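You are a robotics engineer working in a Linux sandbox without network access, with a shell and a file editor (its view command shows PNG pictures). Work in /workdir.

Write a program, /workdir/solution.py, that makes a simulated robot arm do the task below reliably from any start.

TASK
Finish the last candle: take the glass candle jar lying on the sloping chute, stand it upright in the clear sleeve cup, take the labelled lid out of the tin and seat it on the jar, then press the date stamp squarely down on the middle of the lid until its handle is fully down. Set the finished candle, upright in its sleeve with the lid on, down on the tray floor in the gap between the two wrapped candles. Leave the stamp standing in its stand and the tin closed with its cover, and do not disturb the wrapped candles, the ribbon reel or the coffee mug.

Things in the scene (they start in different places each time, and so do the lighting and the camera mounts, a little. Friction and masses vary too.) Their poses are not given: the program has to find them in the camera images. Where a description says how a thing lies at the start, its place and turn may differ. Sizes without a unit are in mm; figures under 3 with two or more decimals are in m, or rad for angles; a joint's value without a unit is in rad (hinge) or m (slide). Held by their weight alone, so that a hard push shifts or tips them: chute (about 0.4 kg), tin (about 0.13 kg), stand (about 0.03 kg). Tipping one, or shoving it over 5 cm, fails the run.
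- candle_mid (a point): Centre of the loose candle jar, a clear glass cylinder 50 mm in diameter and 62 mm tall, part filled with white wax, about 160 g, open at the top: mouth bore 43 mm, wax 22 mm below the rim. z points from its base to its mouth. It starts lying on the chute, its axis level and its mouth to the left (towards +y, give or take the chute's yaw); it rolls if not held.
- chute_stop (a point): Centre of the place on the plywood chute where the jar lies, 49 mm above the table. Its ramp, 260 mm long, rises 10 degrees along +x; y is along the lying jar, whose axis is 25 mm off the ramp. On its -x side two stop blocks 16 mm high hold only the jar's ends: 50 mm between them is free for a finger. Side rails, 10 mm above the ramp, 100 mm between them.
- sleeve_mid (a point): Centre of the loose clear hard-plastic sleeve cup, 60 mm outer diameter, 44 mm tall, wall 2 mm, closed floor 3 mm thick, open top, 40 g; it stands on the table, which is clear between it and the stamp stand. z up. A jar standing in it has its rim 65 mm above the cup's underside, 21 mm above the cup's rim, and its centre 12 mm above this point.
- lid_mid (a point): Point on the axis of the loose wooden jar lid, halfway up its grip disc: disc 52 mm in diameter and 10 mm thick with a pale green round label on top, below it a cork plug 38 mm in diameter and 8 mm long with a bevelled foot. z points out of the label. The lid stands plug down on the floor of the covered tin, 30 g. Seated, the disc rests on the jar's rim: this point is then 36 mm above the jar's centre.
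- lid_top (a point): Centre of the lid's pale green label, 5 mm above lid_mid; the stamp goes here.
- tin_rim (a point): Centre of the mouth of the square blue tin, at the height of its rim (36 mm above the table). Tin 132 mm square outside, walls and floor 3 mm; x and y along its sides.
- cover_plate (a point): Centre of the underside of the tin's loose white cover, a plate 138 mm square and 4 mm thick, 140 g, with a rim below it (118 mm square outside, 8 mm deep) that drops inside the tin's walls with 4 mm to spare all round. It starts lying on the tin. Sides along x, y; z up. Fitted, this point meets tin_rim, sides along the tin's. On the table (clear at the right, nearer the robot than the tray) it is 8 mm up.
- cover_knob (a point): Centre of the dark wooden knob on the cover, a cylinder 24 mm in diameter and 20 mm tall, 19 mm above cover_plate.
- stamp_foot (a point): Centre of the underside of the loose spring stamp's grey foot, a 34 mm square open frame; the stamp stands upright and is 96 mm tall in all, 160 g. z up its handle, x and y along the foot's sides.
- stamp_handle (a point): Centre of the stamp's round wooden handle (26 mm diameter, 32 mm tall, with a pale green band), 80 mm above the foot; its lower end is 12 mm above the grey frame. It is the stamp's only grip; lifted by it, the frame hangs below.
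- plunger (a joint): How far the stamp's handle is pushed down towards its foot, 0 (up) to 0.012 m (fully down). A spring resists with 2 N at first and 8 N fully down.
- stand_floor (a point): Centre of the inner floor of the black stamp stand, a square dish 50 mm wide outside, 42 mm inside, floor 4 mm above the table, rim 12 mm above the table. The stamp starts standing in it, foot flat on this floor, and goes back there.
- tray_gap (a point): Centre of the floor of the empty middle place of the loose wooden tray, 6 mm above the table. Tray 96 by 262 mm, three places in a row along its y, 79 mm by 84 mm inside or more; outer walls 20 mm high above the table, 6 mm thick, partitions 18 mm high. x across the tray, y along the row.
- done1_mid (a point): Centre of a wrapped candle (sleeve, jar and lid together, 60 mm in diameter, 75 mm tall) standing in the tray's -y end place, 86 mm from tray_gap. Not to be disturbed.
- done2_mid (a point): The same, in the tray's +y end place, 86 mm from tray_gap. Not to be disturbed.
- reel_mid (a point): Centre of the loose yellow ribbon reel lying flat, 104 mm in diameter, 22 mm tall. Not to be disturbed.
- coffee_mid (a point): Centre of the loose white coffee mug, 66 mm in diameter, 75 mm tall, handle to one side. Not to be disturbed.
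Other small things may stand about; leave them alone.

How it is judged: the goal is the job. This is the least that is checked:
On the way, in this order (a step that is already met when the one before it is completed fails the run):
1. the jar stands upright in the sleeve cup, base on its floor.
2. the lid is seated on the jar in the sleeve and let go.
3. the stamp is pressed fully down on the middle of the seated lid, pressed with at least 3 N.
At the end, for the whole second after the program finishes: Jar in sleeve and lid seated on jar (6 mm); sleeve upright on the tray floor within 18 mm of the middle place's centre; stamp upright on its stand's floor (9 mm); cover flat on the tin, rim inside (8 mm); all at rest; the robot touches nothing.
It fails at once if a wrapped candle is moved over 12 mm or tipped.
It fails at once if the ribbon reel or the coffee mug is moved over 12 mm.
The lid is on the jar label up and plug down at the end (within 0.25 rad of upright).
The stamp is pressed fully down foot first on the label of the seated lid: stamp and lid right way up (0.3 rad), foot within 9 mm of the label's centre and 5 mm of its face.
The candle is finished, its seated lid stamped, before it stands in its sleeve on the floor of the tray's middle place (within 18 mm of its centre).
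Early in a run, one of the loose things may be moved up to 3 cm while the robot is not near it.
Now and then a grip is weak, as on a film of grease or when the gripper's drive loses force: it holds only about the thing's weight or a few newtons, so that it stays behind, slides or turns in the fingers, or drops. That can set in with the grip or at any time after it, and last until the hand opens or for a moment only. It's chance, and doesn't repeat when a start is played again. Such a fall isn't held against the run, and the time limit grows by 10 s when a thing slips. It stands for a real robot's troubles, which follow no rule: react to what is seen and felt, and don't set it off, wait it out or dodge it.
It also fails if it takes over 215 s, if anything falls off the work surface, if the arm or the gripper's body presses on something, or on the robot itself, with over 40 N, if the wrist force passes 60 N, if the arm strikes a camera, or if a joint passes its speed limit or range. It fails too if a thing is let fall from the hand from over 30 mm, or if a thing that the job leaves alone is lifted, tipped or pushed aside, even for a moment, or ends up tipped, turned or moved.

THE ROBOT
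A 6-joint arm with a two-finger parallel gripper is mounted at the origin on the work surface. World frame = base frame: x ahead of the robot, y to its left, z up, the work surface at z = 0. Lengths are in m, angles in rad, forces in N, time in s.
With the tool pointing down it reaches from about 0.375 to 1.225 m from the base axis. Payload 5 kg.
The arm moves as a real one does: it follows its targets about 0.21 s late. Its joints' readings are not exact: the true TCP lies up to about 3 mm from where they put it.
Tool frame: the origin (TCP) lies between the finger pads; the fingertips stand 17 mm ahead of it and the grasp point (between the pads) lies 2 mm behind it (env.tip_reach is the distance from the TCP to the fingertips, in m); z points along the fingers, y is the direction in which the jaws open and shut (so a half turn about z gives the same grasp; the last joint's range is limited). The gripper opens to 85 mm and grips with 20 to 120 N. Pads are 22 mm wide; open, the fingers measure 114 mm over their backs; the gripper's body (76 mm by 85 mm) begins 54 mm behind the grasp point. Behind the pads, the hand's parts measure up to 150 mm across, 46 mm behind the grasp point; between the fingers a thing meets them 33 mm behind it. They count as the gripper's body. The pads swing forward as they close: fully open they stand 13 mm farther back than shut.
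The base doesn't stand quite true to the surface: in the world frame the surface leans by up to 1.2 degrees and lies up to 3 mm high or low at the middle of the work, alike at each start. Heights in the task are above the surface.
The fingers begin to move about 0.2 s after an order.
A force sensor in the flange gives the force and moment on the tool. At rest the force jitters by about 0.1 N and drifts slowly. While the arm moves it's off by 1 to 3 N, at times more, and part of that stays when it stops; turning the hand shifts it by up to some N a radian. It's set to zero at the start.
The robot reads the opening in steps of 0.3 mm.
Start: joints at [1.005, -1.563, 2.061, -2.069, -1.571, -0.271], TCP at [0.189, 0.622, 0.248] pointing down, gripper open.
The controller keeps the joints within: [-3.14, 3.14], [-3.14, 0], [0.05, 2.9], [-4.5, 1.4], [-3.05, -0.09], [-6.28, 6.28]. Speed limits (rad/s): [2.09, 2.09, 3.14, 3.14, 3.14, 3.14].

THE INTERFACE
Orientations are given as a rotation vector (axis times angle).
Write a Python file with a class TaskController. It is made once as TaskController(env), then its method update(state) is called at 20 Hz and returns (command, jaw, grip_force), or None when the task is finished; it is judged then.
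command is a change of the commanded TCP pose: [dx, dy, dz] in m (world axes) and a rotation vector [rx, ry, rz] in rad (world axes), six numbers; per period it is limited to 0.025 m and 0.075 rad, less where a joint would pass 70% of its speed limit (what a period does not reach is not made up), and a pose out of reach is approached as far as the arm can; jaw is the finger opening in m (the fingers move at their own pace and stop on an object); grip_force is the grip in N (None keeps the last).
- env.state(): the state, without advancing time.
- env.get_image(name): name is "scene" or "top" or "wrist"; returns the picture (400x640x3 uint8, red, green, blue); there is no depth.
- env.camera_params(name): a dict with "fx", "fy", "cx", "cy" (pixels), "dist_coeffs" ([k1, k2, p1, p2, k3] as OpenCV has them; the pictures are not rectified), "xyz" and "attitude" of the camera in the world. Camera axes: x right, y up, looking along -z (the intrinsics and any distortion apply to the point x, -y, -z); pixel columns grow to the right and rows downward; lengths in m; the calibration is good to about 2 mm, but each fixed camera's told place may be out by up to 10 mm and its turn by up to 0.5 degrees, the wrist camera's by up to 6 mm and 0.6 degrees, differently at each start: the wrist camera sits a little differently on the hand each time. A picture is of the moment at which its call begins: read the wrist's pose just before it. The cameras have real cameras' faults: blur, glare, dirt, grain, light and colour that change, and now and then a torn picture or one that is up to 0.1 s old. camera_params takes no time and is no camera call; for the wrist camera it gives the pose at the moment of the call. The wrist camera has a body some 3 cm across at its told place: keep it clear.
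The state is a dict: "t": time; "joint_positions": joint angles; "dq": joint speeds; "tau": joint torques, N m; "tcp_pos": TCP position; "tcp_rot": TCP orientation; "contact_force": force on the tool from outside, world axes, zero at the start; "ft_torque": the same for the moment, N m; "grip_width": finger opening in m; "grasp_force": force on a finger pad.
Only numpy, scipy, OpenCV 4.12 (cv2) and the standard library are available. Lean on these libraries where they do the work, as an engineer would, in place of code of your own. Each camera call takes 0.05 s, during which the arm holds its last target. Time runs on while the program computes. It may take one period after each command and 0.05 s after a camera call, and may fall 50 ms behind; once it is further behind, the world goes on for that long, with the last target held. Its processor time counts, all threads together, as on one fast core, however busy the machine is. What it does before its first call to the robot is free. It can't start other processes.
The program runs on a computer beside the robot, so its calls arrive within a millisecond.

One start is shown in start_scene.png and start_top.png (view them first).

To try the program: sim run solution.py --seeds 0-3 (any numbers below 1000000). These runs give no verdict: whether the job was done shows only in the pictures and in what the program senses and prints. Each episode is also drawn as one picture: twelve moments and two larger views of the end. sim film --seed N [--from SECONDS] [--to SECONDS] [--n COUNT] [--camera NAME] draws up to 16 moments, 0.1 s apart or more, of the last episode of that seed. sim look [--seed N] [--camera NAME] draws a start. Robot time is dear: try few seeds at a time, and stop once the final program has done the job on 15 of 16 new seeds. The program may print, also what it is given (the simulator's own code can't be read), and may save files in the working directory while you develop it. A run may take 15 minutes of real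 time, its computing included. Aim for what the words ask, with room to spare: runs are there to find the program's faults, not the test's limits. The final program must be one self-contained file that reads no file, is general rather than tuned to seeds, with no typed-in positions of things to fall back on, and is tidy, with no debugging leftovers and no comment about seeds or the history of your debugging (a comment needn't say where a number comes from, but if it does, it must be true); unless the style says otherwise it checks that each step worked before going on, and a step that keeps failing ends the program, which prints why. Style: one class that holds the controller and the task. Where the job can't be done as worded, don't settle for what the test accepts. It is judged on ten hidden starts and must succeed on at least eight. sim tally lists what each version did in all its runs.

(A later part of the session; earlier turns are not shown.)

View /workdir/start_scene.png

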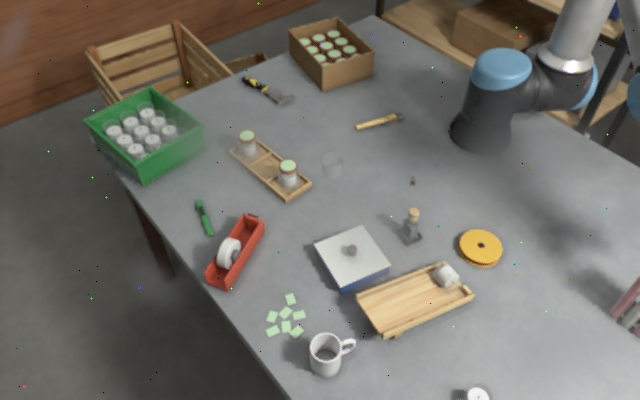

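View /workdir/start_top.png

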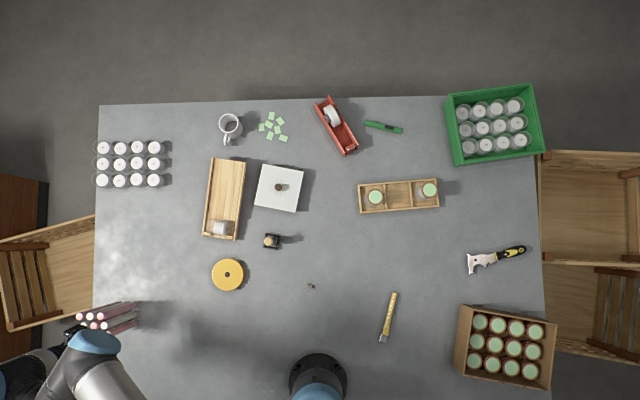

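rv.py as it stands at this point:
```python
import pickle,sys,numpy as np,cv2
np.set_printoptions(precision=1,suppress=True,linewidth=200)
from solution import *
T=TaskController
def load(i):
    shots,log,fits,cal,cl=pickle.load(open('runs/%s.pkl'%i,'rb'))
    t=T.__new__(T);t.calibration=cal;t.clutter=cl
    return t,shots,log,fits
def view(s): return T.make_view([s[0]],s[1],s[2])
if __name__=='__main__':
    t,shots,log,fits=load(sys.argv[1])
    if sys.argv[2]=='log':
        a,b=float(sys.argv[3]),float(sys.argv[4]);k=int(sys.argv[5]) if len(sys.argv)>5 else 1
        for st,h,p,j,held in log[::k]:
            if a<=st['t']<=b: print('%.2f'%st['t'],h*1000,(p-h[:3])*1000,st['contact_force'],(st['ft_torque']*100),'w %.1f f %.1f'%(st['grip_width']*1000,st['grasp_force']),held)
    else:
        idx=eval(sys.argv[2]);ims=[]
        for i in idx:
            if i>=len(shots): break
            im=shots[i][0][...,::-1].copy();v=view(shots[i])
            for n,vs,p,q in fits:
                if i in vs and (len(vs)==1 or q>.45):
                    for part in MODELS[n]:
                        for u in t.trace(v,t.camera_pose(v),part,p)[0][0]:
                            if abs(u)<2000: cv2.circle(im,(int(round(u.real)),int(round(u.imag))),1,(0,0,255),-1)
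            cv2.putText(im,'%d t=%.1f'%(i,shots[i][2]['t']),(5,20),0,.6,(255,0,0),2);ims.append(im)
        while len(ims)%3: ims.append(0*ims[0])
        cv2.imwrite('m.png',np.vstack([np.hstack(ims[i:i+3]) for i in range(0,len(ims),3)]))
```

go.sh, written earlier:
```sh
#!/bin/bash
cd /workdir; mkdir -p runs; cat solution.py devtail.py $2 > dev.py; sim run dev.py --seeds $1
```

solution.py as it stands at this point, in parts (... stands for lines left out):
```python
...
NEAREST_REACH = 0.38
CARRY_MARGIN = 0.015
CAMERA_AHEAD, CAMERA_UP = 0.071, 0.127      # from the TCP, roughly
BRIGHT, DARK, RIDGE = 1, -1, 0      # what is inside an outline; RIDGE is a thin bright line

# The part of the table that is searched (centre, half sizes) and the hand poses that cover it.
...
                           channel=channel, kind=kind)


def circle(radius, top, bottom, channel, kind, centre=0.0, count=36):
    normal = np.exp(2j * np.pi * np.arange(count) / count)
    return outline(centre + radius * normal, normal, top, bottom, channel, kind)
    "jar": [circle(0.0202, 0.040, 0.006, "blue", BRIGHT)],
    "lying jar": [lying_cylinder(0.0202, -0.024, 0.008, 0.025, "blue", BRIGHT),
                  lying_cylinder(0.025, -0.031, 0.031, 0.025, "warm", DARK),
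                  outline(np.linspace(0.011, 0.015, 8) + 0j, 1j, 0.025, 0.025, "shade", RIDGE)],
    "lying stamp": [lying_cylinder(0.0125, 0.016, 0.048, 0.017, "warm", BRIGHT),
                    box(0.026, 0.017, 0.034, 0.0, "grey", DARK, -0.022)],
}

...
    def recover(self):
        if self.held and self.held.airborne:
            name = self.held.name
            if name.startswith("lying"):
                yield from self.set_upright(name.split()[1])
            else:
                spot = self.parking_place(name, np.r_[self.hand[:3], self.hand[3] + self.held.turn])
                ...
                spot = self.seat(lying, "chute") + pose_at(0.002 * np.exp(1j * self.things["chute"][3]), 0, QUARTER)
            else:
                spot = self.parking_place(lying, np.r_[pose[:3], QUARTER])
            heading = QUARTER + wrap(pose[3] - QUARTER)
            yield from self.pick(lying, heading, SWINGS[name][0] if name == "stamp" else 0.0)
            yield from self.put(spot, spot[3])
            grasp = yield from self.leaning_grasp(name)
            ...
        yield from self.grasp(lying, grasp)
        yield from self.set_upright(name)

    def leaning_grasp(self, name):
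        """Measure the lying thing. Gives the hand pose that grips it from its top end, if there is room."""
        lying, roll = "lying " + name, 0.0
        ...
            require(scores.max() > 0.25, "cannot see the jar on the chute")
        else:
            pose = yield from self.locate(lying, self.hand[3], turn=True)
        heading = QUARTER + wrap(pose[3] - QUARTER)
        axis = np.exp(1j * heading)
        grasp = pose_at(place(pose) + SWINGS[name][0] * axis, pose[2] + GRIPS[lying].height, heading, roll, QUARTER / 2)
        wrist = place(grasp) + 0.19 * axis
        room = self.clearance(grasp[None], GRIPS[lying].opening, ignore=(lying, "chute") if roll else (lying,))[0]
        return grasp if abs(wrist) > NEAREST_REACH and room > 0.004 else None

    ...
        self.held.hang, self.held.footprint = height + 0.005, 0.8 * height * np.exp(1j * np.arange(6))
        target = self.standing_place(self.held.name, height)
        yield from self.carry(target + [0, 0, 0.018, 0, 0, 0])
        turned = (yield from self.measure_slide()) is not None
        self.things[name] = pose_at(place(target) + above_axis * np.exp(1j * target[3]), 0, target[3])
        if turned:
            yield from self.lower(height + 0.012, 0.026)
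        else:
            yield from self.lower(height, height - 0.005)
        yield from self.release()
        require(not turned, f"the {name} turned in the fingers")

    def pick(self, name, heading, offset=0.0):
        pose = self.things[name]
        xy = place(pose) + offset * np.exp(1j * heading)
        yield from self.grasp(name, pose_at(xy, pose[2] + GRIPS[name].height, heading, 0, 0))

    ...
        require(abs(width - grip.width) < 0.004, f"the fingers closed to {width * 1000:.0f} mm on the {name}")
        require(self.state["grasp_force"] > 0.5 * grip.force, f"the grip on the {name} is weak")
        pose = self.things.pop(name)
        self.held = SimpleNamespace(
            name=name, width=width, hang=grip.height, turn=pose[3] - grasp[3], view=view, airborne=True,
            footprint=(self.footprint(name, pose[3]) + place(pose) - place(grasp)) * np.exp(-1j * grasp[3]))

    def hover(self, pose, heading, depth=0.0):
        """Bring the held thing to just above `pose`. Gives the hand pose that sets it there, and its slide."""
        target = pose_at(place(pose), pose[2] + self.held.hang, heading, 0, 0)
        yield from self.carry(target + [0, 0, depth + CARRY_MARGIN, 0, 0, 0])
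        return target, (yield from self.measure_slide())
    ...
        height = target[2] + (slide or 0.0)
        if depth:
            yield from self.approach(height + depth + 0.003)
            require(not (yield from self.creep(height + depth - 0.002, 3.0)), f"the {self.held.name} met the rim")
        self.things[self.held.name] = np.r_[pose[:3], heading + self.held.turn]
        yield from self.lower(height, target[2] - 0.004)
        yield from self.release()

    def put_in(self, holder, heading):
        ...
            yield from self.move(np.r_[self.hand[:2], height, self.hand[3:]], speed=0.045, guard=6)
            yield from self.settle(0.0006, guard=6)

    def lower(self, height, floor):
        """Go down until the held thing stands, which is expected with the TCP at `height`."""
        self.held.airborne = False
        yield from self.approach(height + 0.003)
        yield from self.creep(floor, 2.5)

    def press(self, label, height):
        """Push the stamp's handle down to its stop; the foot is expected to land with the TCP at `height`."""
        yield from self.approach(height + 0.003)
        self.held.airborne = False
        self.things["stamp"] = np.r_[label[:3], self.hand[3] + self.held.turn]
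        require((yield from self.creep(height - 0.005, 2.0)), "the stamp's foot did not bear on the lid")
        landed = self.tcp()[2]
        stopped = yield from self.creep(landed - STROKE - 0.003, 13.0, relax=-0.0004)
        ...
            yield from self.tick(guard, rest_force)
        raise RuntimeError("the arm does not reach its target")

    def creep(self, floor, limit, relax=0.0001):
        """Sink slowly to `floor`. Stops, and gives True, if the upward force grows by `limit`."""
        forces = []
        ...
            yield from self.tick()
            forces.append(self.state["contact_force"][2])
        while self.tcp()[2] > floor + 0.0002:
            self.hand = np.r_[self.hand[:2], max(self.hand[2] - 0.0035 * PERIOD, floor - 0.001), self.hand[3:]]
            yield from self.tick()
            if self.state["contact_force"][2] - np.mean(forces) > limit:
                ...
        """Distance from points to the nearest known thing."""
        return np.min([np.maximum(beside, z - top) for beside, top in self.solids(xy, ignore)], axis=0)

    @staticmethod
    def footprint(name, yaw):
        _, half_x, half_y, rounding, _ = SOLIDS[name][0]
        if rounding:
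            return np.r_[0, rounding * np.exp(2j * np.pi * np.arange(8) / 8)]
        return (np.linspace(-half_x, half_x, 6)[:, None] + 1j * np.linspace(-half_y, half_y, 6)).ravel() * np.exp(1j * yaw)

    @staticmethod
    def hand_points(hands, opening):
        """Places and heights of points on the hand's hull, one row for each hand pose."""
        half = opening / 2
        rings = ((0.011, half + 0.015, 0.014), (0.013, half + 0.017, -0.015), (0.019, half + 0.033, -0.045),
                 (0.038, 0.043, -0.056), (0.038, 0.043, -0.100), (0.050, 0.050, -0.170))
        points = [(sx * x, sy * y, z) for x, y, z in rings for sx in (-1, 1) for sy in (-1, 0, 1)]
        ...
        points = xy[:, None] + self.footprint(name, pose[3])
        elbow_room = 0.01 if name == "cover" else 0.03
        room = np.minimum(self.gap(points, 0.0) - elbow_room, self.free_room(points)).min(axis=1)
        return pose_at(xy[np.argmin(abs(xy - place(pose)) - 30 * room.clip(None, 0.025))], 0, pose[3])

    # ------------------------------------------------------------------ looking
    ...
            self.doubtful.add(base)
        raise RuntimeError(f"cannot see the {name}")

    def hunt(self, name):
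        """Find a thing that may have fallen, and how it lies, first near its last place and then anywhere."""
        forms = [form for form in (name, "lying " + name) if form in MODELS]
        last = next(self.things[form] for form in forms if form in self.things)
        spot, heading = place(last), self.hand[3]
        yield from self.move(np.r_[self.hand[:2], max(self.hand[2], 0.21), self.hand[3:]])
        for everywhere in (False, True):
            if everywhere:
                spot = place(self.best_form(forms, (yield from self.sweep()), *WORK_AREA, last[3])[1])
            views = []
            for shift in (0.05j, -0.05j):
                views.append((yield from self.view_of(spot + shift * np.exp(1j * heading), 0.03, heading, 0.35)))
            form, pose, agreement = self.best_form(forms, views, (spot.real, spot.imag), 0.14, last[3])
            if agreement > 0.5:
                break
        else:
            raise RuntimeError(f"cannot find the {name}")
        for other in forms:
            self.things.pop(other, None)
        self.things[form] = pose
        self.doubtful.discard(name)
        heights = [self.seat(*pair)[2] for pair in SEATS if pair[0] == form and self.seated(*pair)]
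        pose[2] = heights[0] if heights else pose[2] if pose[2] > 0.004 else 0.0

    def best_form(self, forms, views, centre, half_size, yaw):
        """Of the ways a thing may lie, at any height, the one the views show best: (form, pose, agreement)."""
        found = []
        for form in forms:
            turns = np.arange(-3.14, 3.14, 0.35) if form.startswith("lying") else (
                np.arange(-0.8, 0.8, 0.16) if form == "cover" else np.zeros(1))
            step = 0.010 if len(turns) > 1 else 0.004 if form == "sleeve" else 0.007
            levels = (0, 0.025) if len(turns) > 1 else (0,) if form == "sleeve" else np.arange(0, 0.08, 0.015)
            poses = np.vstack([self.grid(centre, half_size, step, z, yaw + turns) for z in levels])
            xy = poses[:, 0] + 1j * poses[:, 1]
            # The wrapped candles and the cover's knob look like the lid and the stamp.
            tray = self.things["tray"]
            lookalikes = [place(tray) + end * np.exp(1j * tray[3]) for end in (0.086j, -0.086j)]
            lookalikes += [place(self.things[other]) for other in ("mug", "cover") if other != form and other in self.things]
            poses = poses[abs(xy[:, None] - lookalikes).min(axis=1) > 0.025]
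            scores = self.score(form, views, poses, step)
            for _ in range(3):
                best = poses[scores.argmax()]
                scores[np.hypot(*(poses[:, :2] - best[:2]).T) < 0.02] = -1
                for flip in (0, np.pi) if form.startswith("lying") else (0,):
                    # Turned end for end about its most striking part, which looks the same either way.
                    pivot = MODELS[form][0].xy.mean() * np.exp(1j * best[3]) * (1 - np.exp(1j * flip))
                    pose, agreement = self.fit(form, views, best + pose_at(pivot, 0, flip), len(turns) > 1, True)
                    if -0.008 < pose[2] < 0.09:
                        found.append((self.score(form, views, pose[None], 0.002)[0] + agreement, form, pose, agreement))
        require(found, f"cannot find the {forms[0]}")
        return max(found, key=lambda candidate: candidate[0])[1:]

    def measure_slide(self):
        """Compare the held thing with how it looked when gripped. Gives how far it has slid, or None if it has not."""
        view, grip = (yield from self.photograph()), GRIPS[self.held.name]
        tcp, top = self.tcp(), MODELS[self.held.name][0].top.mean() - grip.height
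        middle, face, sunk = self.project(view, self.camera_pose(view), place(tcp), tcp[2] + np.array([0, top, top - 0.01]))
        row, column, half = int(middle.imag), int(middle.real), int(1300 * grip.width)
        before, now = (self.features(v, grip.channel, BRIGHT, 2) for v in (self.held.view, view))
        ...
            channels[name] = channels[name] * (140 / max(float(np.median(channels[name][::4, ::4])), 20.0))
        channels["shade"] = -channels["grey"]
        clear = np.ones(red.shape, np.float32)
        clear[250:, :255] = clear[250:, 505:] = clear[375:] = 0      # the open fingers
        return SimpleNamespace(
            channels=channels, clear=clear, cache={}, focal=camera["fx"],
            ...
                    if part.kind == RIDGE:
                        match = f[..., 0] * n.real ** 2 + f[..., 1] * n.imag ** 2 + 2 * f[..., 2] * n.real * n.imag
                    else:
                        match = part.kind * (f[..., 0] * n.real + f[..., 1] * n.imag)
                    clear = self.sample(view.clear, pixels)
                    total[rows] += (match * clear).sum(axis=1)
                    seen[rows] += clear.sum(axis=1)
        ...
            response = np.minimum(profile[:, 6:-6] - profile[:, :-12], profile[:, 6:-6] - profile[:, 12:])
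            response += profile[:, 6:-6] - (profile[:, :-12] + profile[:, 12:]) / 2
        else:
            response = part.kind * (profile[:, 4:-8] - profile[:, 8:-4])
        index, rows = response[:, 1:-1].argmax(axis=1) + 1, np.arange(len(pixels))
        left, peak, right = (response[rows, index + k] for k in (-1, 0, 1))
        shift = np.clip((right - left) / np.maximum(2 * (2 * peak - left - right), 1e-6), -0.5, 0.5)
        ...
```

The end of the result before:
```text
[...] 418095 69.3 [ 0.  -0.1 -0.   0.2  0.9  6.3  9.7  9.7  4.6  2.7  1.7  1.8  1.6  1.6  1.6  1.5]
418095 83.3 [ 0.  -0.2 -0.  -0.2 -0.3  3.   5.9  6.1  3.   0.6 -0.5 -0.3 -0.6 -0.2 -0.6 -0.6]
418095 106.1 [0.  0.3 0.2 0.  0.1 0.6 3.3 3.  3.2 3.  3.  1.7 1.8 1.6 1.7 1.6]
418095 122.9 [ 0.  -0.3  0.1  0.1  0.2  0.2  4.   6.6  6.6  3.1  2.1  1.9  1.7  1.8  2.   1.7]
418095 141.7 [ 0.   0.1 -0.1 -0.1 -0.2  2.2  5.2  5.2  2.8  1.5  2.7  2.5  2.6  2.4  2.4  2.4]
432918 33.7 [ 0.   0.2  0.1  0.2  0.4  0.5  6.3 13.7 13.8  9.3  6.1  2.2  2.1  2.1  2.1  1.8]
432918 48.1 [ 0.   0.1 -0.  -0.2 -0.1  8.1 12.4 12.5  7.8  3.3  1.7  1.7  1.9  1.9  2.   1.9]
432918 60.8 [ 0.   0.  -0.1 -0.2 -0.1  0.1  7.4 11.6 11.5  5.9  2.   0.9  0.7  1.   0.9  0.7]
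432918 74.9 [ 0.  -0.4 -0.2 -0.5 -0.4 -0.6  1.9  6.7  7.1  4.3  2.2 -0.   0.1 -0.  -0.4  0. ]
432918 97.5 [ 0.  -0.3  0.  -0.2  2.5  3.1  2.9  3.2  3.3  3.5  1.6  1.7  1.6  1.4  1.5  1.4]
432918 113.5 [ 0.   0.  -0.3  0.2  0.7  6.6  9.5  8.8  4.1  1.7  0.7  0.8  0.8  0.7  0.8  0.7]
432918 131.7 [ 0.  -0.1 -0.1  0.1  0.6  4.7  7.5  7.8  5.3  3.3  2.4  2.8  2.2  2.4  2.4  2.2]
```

```bash
cd /workdir; python3 - <<'E'
s=open('solution.py').read()
def between(a,b): return s[s.index(a):s.index(b)]
def rep(a,b):
    global s
    assert s.count(a)>=1,a
    s=s.replace(a,b)
rep(between("        turned = (yield from self.measure_slide())","    def pick(self"),'''        self.things[name] = pose_at(place(target) + above_axis * np.exp(1j * target[3]), 0, target[3])
        self.held.airborne = False
        yield from self.settle(0.001)
        yield from self.creep(0.026, 2.5, speed=0.007)
        landed = self.tcp()[2]
        yield from self.release()
        require(abs(landed - height) < 0.004, f"the {name} moved in the fingers")

''')
rep("def creep(self, floor, limit, relax=0.0001):","def creep(self, floor, limit, speed=0.0035, relax=0.0001):")
rep("self.hand[2] - 0.0035 * PERIOD, floor - 0.001","self.hand[2] - speed * PERIOD, floor - 0.001")
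rep("height + depth - 0.002, 3.0))","height + depth - 0.002, 3.0, 0.005))")
rep('''        yield from self.lower(height, target[2] - 0.004)
''','''        self.held.airborne = False
        yield from self.approach(height + 0.003)
        yield from self.creep(target[2] - 0.004, 2.5, 0.005)
''')
rep(between("    def lower(self","    def press(self"),"")
open('solution.py','w').write(s)
E
cat > mkdrop.py <<'E'
import sys
open('t_drop.py','w').write('''
DROPS = %s
_upd = TaskController.update
def _update(s, st):
    d = s.__dict__.setdefault('inj', dict(n={}, held=None, t0=0, until=0, todo=list(DROPS)))
    r = _upd(s, st)
    if s.held is not None and s.held is not d['held']:
        d['held'] = s.held; d['t0'] = st['t']; d['n'][s.held.name] = d['n'].get(s.held.name, 0) + 1
    for x in d['todo']:
        if s.held and x[0] == s.held.name and x[1] == d['n'][x[0]] and st['t'] - d['t0'] > x[2]:
            d['todo'].remove(x); d['until'] = st['t'] + 0.3; d['w'] = s.held.width + 0.004; s.say('DROP', x, s.tcp() * 1000)
    if r is not None and st['t'] < d['until']: r = (r[0], d['w'], r[2])
    return r
TaskController.update = _update
''' % sys.argv[1])
E
python3 mkdrop.py "[('lying jar',1,1.5),('lid',1,1.6),('stamp',1,1.3)]"; ./go.sh 5 t_drop.py
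```

```text
seed 5: ran (196.56 s, 14.66 s of it while the program computed)
  peaks (forces smoothed over 0.04 s; joint_speed as a share of its limit): {'wrist_N': 19.4, 'joint_speed': 0.62}
  printed:
    id 430235
    14.2 calib [  2.8   0.7  -6.9  -1.8   7.1   1.  -12.8 -15.1 -10.8]
    14.2 fit sleeve v0 [ 471.4 -111.5    0.     0. ] 0.72 
    14.2 fit sleeve v0 [346.4  19.7   0.    0. ] 0.47 
    14.2 fit mug v0 [384.2   2.3   0.    0. ] 0.51 
    14.2 fit mug v0 [352.6  31.2   0.    0. ] 0.40 
    21.6 creep None True above floor 5.6
    24.8 fit chute v7 [ 571.7  348.2    0.  -166.8] 0.76 [-0.5  0.3  0.  -4.5]
    28.0 grip 48.8 36 N [ 573.5  359.1   53.  1404.  -174.5  785.4]
    29.9 DROP ('lying jar', 1, 1.5) [568.8 264.6 119.6]
    31 s, put jar in sleeve: the lying jar slipped out of the fingers
    35.0 HUNT v9 jar [ 562.5  134.7    1.4 1596.3] 0.82
    38.2 fit sleeve v11 [ 470.2 -111.4    0.     0. ] 0.90 [-1.2  0.1  0.   0. ]
    40.0 fit jar v12 [ 561.5  135.7    0.  1596.3] 0.81 [-1.   1.1  0.   0. ]
    42.3 grip 48.8 25 N [ 561.5  135.7   59.  -130.9    0.     0. ]
    49.8 creep jar True above floor 4.9
    51.9 fit jar v15 [ 470.3 -111.2    3.  1596.3] 0.94 [0.1 0.2 0.  0. ]
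    53.8 fit cover v16 [ 656.4  116.9   28.  -139.8] 0.87 [ 0.2  0.4  0.  -2.2]
    56.5 grip 22.6 35 N [ 656.4  116.9   61.  -130.9    0.     0. ]
    61.3 creep cover True above floor 4.4
    64.2 fit tin v19 [ 655.8  115.8    0.  -138.7] 1.00 [-0.6 -1.1  0.   1.1]
    65.5 fit lid v20 [ 653.8  116.3    3.  -138.7] 1.00 [-2.1  0.5  0.   0. ]
    68.1 grip 50.3 20 N [ 653.8  116.3   25.5 -130.9    0.     0. ]
    70.1 DROP ('lid', 1, 1.6) [580.   23.2 102.8]
    71 s, seat lid: the lid slipped out of the fingers
    75.1 HUNT v22 lid [ 523.1  -48.2    0.4 -138.7] 0.97
    76.7 fit jar v24 [ 470.2 -111.2    3.  1596.3] 0.89 [-0.1 -0.   0.   0. ]
    78.0 fit lid v25 [ 522.7  -47.8    0.  -138.7] 0.97 [-0.5  0.4  0.   0. ]
    80.6 grip 50.3 20 N [522.7 -47.8  22.5   0.    0.    0. ]
    86.4 creep lid True above floor 4.5
    88.6 fit lid v28 [ 470.2 -111.5   57.  -138.7] 1.00 [-0.  -0.3  0.   0. ]
    90.3 fit stamp v29 [488.9  74.4   4.  400.9] 0.89 [-0.4  0.2  0.   0. ]
    90.3 fit stand v29 [487.1  69.2   0.  320.5] 0.28 [  0.   -0.3   0.  -80.4]
    92.5 grip 24.4 50 N [488.9  74.4  92.    0.    0.    0. ]
    94.0 DROP ('stamp', 1, 1.3) [484.5  26.6 177.8]
    95 s, stamp lid: the stamp slipped out of the fingers
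    98.4 HUNT v31 stamp [ 506.1 -197.    30.9  320.5] 0.25
    112.7 HUNT v33 lying stamp [ 486.1   64.8    9.6 4465.4] 0.45
    118.5 HUNT v40 lying stamp [  483.1    64.1     5.6 -1769.1] 0.53
    120.4 fit lid v42 [ 470.4 -112.6   57.  -138.7] 1.00 [ 0.2 -1.1  0.   0. ]
    122.0 fit lying stamp v43 [  483.3    58.2     5.6 -1802.2] 0.32 [  0.2  -5.9   0.  -33.1]
    123.2 fit lying stamp v44 [  480.     64.5     5.6 -1701.2] 0.57 [-3.1  0.4  0.  67.9]
    131.1 grip 24.1 58 N [ 475.3   28.8   28.6 4582.     0.     0. ]
    137.6 SLIDE lying stamp 0.0027022395542676317
    139.1 creep lying stamp True above floor 7.3
    141.4 fit lying stamp v47 [  373.8  -217.3     0.  -4627.5] 0.36 [  3.8 -37.3   0.   84.9]
    142.6 fit lying stamp v48 [  375.3  -217.6     0.  -4635.2] 0.36 [  5.3 -37.6   0.   77.2]
    143.9 fit lying stamp v49 [  369.5  -217.7     0.  -4717.5] 0.41 [ -0.5 -37.7   0.   -5.2]
    144 s, stamp lid: cannot see the lying stamp
    147.9 HUNT v50 lying stamp [  490.8  -244.5    24.3 -4699.1] 0.40
    162.0 HUNT v52 lying stamp [  368.8  -153.3     6.4 -7779.4] 0.56
    169.3 HUNT v59 lying stamp [  372.3  -217.8    -1.  -4638.2] 0.40
    169 s, stamp lid: cannot find the stamp
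    173.2 HUNT v61 lying stamp [  490.7  -244.     24.5 -4690.3] 0.40
    187.3 HUNT v63 lying stamp [  368.8  -153.3     6.5 -7778.3] 0.55
    194.7 HUNT v70 lying stamp [  372.2  -218.4    -2.9 -4641.9] 0.40
    195 s, stamp lid: cannot find the stamp
    Stopped: 'stamp lid' failed 4 times
seed 5 drawn, picture: /workdir/pics/film_28_5.png
1 run
```

```bash
cd /workdir; python3 rv.py 430235 [29,31,32,40,43,44,45,47,49]; cp runs/430235.pkl runs/d5.pkl
```

View /workdir/m.png

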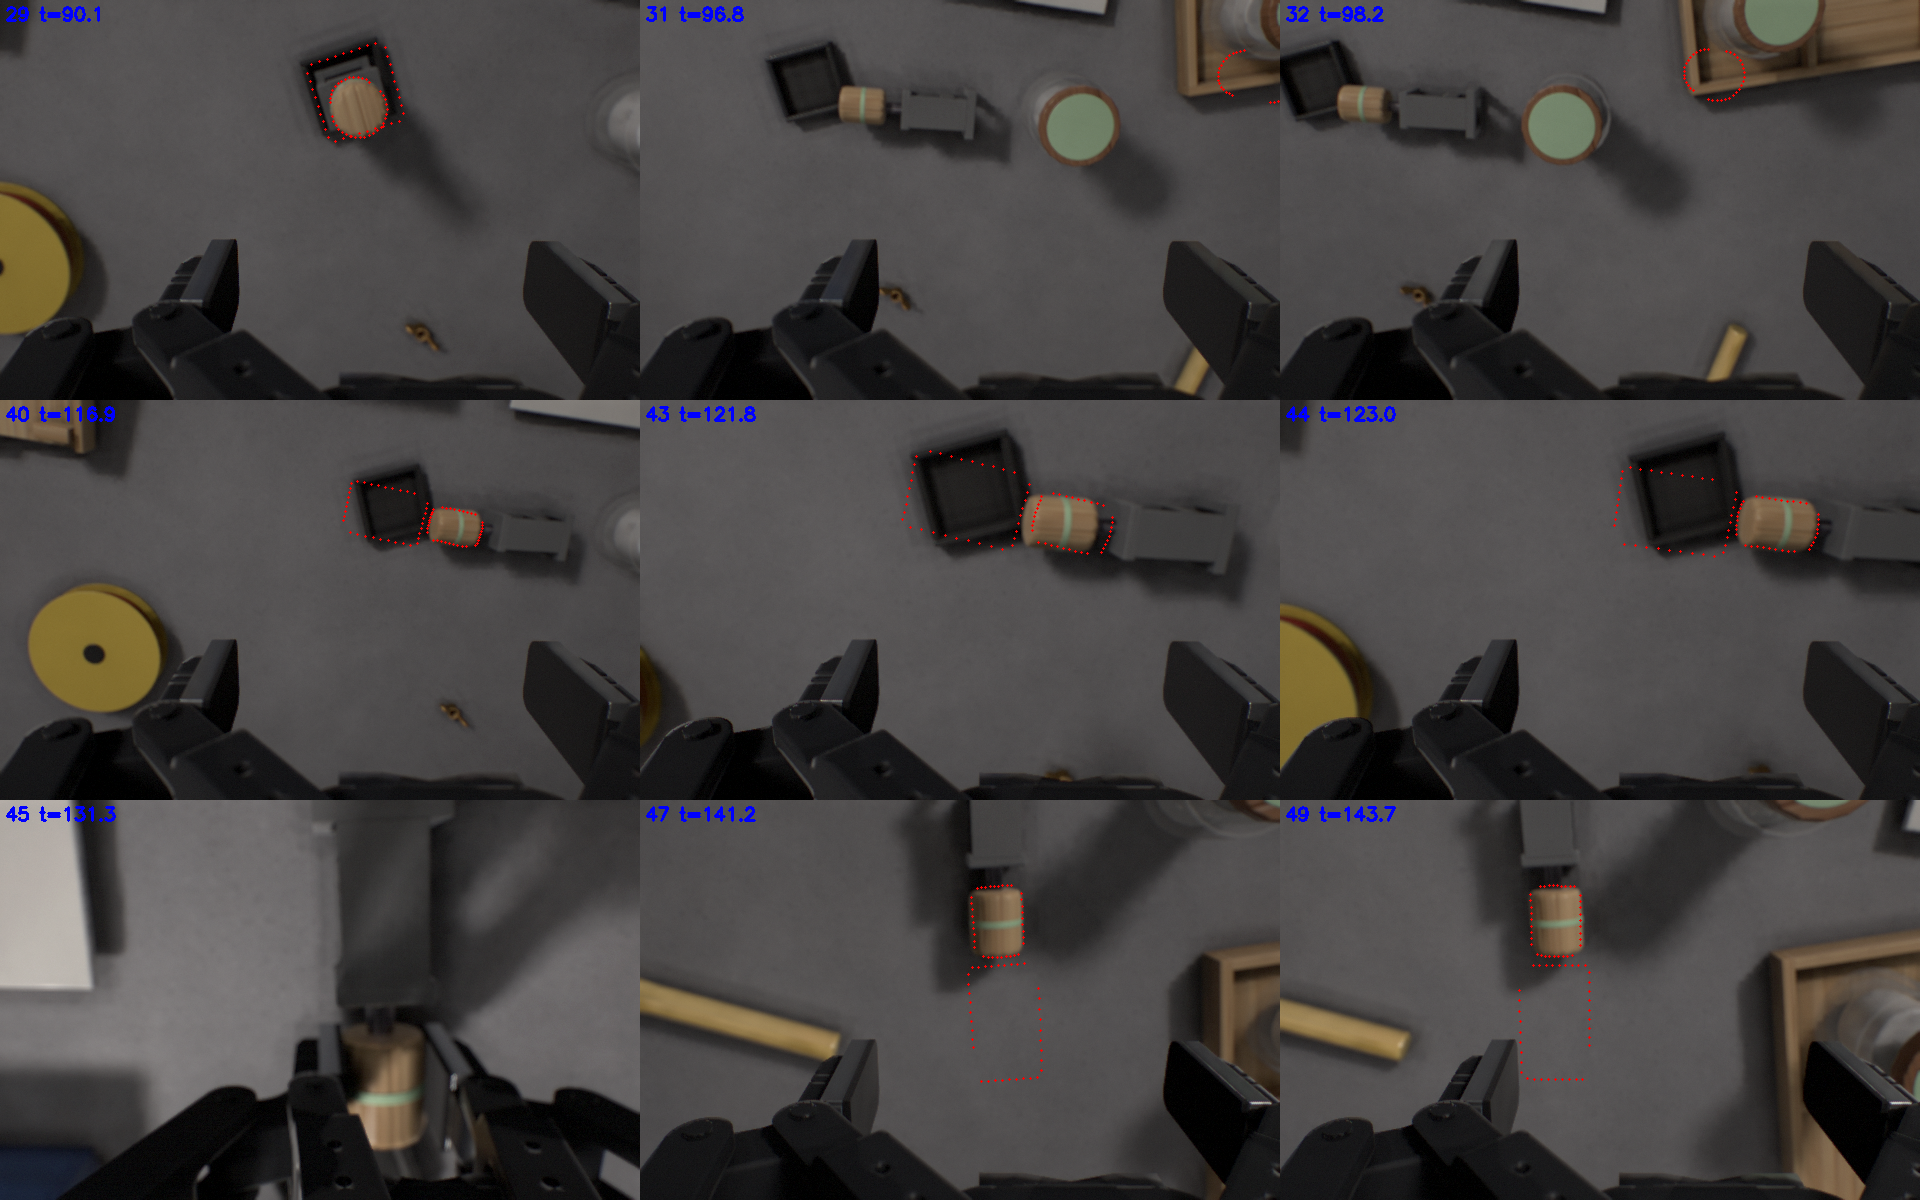

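```bash
cd /workdir; python3 - <<'E'
s=open('solution.py').read()
def between(a,b): return s[s.index(a):s.index(b)]
def rep(a,b):
    global s
    assert s.count(a)>=1,a
    s=s.replace(a,b)
rep('BRIGHT, DARK, RIDGE = 1, -1, 0      # what is inside an outline; RIDGE is a thin bright line','BRIGHT, DARK, EITHER, RIDGE = 1, -1, 2, 0       # what is inside an outline; RIDGE is a thin bright line')
rep('''def circle(radius''','''def lines(ends, top, bottom, channel, kind, count=8):
    """Straight edges, each running from one end to the other with the inside on its left."""
    xy = np.concatenate([np.linspace(start, end, count) for start, end in ends]) + 0j
    normal = np.repeat([-1j * (end - start) / abs(end - start) for start, end in ends], count)
    return outline(xy, normal, top, bottom, channel, kind)


def circle(radius''')
rep('outline(np.linspace(0.011, 0.015, 8) + 0j, 1j, 0.025, 0.025, "shade", RIDGE)],','lines([(0.011, 0.015)], 0.025, 0.025, "shade", RIDGE)],                   # the wick')
rep('''                    box(0.026, 0.017, 0.034, 0.0, "grey", DARK, -0.022)],''','''                    lines([(0.032 - 0.006j, 0.032 + 0.006j)], 0.029, 0.029, "green", RIDGE),
                    lines([(0.007 - 0.004j, 0.014 - 0.004j), (0.014 + 0.004j, 0.007 + 0.004j)], 0.017, 0.017, "grey", DARK),
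                    lines([(0.004 - 0.011j, 0.004 + 0.011j), (-0.048 + 0.013j, -0.048 - 0.013j)], 0.032, 0.002, "grey", EITHER)],''')
rep('''                        match = part.kind * (f[..., 0] * n.real + f[..., 1] * n.imag)
''','''                        match = f[..., 0] * n.real + f[..., 1] * n.imag
                        match = abs(match) if part.kind == EITHER else part.kind * match
''')
rep('''            response = part.kind * (profile[:, 4:-8] - profile[:, 8:-4])
''','''            response = profile[:, 4:-8] - profile[:, 8:-4]
            response = abs(response) if part.kind == EITHER else part.kind * response
''')
rep(between("    def hunt(self","    def measure_slide(self"),'''    def hunt(self, name):
        """Find a thing that may have fallen, and how it lies: first near its last place, then anywhere."""
        forms = [form for form in (name, "lying " + name) if form in MODELS]
        last = next(self.things[form] for form in forms if form in self.things)
        heading = self.hand[3]
        yield from self.move(np.r_[self.hand[:2], max(self.hand[2], 0.21), self.hand[3:]])
        for everywhere in (False, True):
            if everywhere:
                views, area = (yield from self.sweep()), WORK_AREA
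            else:
                spot = place(last) + 0.04 * np.exp(1j * heading)
                views, area = [(yield from self.view_of(spot, 0.0, heading, 0.52))], (last, 0.17)
            spot = place(self.best_form(forms, views, *area, last[3])[1])
            views = []
            for shift in (0.05j, -0.05j):
                views.append((yield from self.view_of(spot + shift * np.exp(1j * heading), 0.03, heading, 0.30)))
            form, pose, agreement = self.best_form(forms, views, pose_at(spot), 0.04, last[3])
            if agreement > 0.5:
                break
        else:
            raise RuntimeError(f"cannot find the {name}")
        for other in forms:
            self.things.pop(other, None)
        self.things[form] = pose
        self.doubtful.discard(name)
        heights = [self.seat(*pair)[2] for pair in SEATS if pair[0] == form and self.seated(*pair)]
        pose[2] = heights[0] if heights else pose[2] if pose[2] > 0.004 else 0.0

    def best_form(self, forms, views, centre, half_size, yaw):
        """Of the ways a thing may lie, at any height, the one the views show best: (form, pose, agreement)."""
        tray = self.things["tray"]
        lookalikes = [place(tray) + end * np.exp(1j * tray[3]) for end in (0.086j, -0.086j)]
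        lookalikes += [place(self.things[other]) for other in ("mug", "cover") if other in self.things.keys() - forms]
        found = []
        for form in forms:
            span = np.pi if form.startswith("lying") else 0.8 if form == "cover" else 0.0
            turns = np.linspace(-span, span, 18, endpoint=False) if span else np.zeros(1)
            step = 0.008 if span else 0.004 if form == "sleeve" else 0.007
            levels = (0,) if form == "sleeve" else (0, 0.025) if span else np.arange(0, 0.08, 0.015)
            poses = np.vstack([self.grid(centre, half_size, step, z, yaw + turns) for z in levels])
            poses = poses[abs(poses[:, :1] + 1j * poses[:, 1:2] - lookalikes).min(axis=1) > 0.025]
            scores = self.score(form, views, poses, step)
            for _ in range(3):
                peak = poses[scores.argmax()]
                scores[np.hypot(*(poses[:, :2] - peak[:2]).T) < 0.02] = -1
                # A lying thing's plainest part looks the same end for end.
                flipped = peak + pose_at(2 * MODELS[form][0].xy.mean() * np.exp(1j * peak[3]), 0, np.pi)
                for start in (peak, flipped) if span == np.pi else (peak,):
                    nearby = self.grid(start, 0.009, 0.003, start[2], start[3] + turns[6:13] / 4 if span else [yaw])
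                    start = nearby[self.score(form, views, nearby, 0.003).argmax()]
                    pose, agreement = self.fit(form, views, start, turn=span > 0, rise=len(views) > 1)
                    if -0.008 < pose[2] < 0.09:
                        found.append((self.score(form, views, pose[None], 0.002)[0] + agreement, form, pose, agreement))
        require(found, f"cannot find the {forms[0]}")
        return max(found, key=lambda candidate: candidate[0])[1:]

''')
rep('''            heading = QUARTER + wrap(pose[3] - QUARTER)
            yield from self.pick(lying, heading, SWINGS[name][0] if name == "stamp" else 0.0)
            yield from self.put(spot, spot[3])
''','''            turn = wrap(spot[3] - pose[3])
            heading = QUARTER / 2 - turn / 2 + wrap(pose[3] - QUARTER / 2 + turn / 2, np.pi)
            yield from self.pick(lying, heading, SWINGS[name][0] if name == "stamp" else 0.0)
            yield from self.put(spot, heading + turn)
''')
rep("xy = place(pose) + offset * np.exp(1j * heading)","xy = place(pose) + offset * np.exp(1j * pose[3])")
rep('''        self.held = SimpleNamespace(
            name=name, width=width, hang=grip.height, turn=pose[3] - grasp[3], view=view, airborne=True,
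            footprint=(self.footprint(name, pose[3]) + place(pose) - place(grasp)) * np.exp(-1j * grasp[3]))
''','''        offset, turn = place(pose - grasp[:4]) * np.exp(-1j * grasp[3]), pose[3] - grasp[3]
        self.held = SimpleNamespace(name=name, width=width, hang=grip.height, offset=offset, turn=turn,
                                    footprint=offset + self.footprint(name, turn), view=view, airborne=True)
''')
rep("target = pose_at(place(pose), pose[2] + self.held.hang, heading, 0, 0)","target = pose_at(place(pose) - self.held.offset * np.exp(1j * heading), pose[2] + self.held.hang, heading, 0, 0)")
rep('''        return pose_at(xy[np.argmin(abs(xy - place(pose)) - 30''','''        if name.startswith("lying"):
            hands = np.array([self.lean_over(name, pose_at(spot, 0, pose[3])) for spot in xy])
            room = np.minimum(room, self.clearance(hands, GRIPS[name].opening, ignore=(name,)))
        return pose_at(xy[np.argmin(abs(xy - place(pose)) - 30''')
rep(between('''        heading = QUARTER + wrap(pose[3] - QUARTER)
        axis''',"        room = self.clearance(grasp[None]"),'''        grasp = self.lean_over(lying, pose, roll)
        wrist = place(grasp) + 0.19 * np.exp(1j * grasp[3])
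''')
rep("    def leaning_grasp(self",'''    @staticmethod
    def lean_over(lying, pose, roll=0.0):
        xy = place(pose) + SWINGS[lying.split()[1]][0] * np.exp(1j * pose[3])
        return pose_at(xy, pose[2] + GRIPS[lying].height, QUARTER / 2 + wrap(pose[3] - QUARTER / 2), roll, QUARTER / 2)

    def leaning_grasp(self''')
rep('''            if name.startswith("lying"):
                yield from self.set_upright''','''            if self.hand[5]:
                yield from self.set_upright''')
rep("clear[250:, :255] = clear[250:, 505:] = clear[375:] = 0 ","clear[240:, :255] = clear[240:, 505:] = clear[370:] = 0 ")
open('solution.py','w').write(s)
E
cat > o5.py <<'E'
from rv import *
import time
t,shots,log,fits=load('d5');t.things={n:p for n,vs,p,q in fits if n in('tray','cover')};ims=[]
for idx,c,h in [([31],(.47,-.05),.17),([31,32],(.48,.0),.04),([40,41],(.48,.0),.04),([43],(.48,0),.04),(range(33,40),*WORK_AREA),([47],(.37,-.15),.04),([59,60],(.37,-.15),.04),([52],(.4,-.1),.17),([53],(.4,-.1),.17),([54],(.4,-.1),.17),([55],(.4,-.1),.17),([56],(.4,-.1),.17)]:
    vs=[view(shots[i]) for i in idx];t0=time.process_time();f,p,q=t.best_form(['stamp','lying stamp'],vs,c,h,0.3)
    fl=p+pose_at(.064*np.exp(1j*p[3]),0,np.pi)
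    print(idx,f,p*1000,q,t.score(f,vs,np.array([p,fl]),.002)*100,t.fit(f,vs,fl,True)[1],time.process_time()-t0)
    im=shots[idx[0]][0][...,::-1].copy()*2;v=vs[0]
    for part in MODELS[f]:
        for u in t.trace(v,t.camera_pose(v),part,p)[0][0]: cv2.circle(im,(int(round(u.real)),int(round(u.imag))),0,(0,0,255),-1)
    ims.append(im)
cv2.imwrite('m.png',np.vstack([np.hstack(ims[i:i+3]) for i in range(0,len(ims),3)]))
E
python3 o5.py
```

View /workdir/m.png

```text
[31] lying stamp [ 473.3    0.4    0.  1491.1] 0.6578947368421053 [56.4 39.1] 0.5131578947368421 0.8664966500000002
[31, 32] lying stamp [ 475.9    0.     8.  1545.4] 0.6513157894736842 [55.6 45.5] 0.5277777777777778 0.5023197540000002
[40, 41] lying stamp [ 474.1    0.3    3.3 1492.2] 0.7105263157894737 [60.9 47.5] 0.5657894736842105 0.47223969099999996
[43] lying stamp [ 472.5    0.1    0.  1483.5] 0.6710526315789473 [56.7 43.1] 0.5526315789473685 0.2737149269999999
range(33, 40) lying stamp [ 475.5    0.4    5.1 1507.2] 0.703125 [58.1 51.3] 0.5643939393939394 10.617096550000001
[47] stamp [ 364.4 -174.6    0.   300. ] 0.3055555555555556 [63.4 -0.6] 0.0 0.2373875560000016
[59, 60] lying stamp [  369.9  -152.4     7.5 -1552.2] 0.6447368421052632 [59.1 52.9] 0.5263157894736842 0.41880555200000025
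[52] lying stamp [ 527.1   65.8    0.  2967.5] 0.45714285714285713 [31.7 14.2] 0.3088235294117647 0.324247162999999
[53] stamp [486.5 -68.4  60.  300. ] 0.7291666666666666 [54.8  1.2] 0.0 0.8260898880000003
[54] lying stamp [  361.1  -155.5     0.  -1398.3] 0.7763157894736842 [58.6 50. ] 0.75 0.7708244839999985
[55] lying stamp [ 543.2 -265.3    0.    34.2] 0.6052631578947368 [51.9 24.9] 0.4473684210526316 0.3767591209999992
[56] lying stamp [ 538.1 -206.7    0.  3379. ] 0.6052631578947368 [58.5 44.4] 0.5 0.7666072599999971
```

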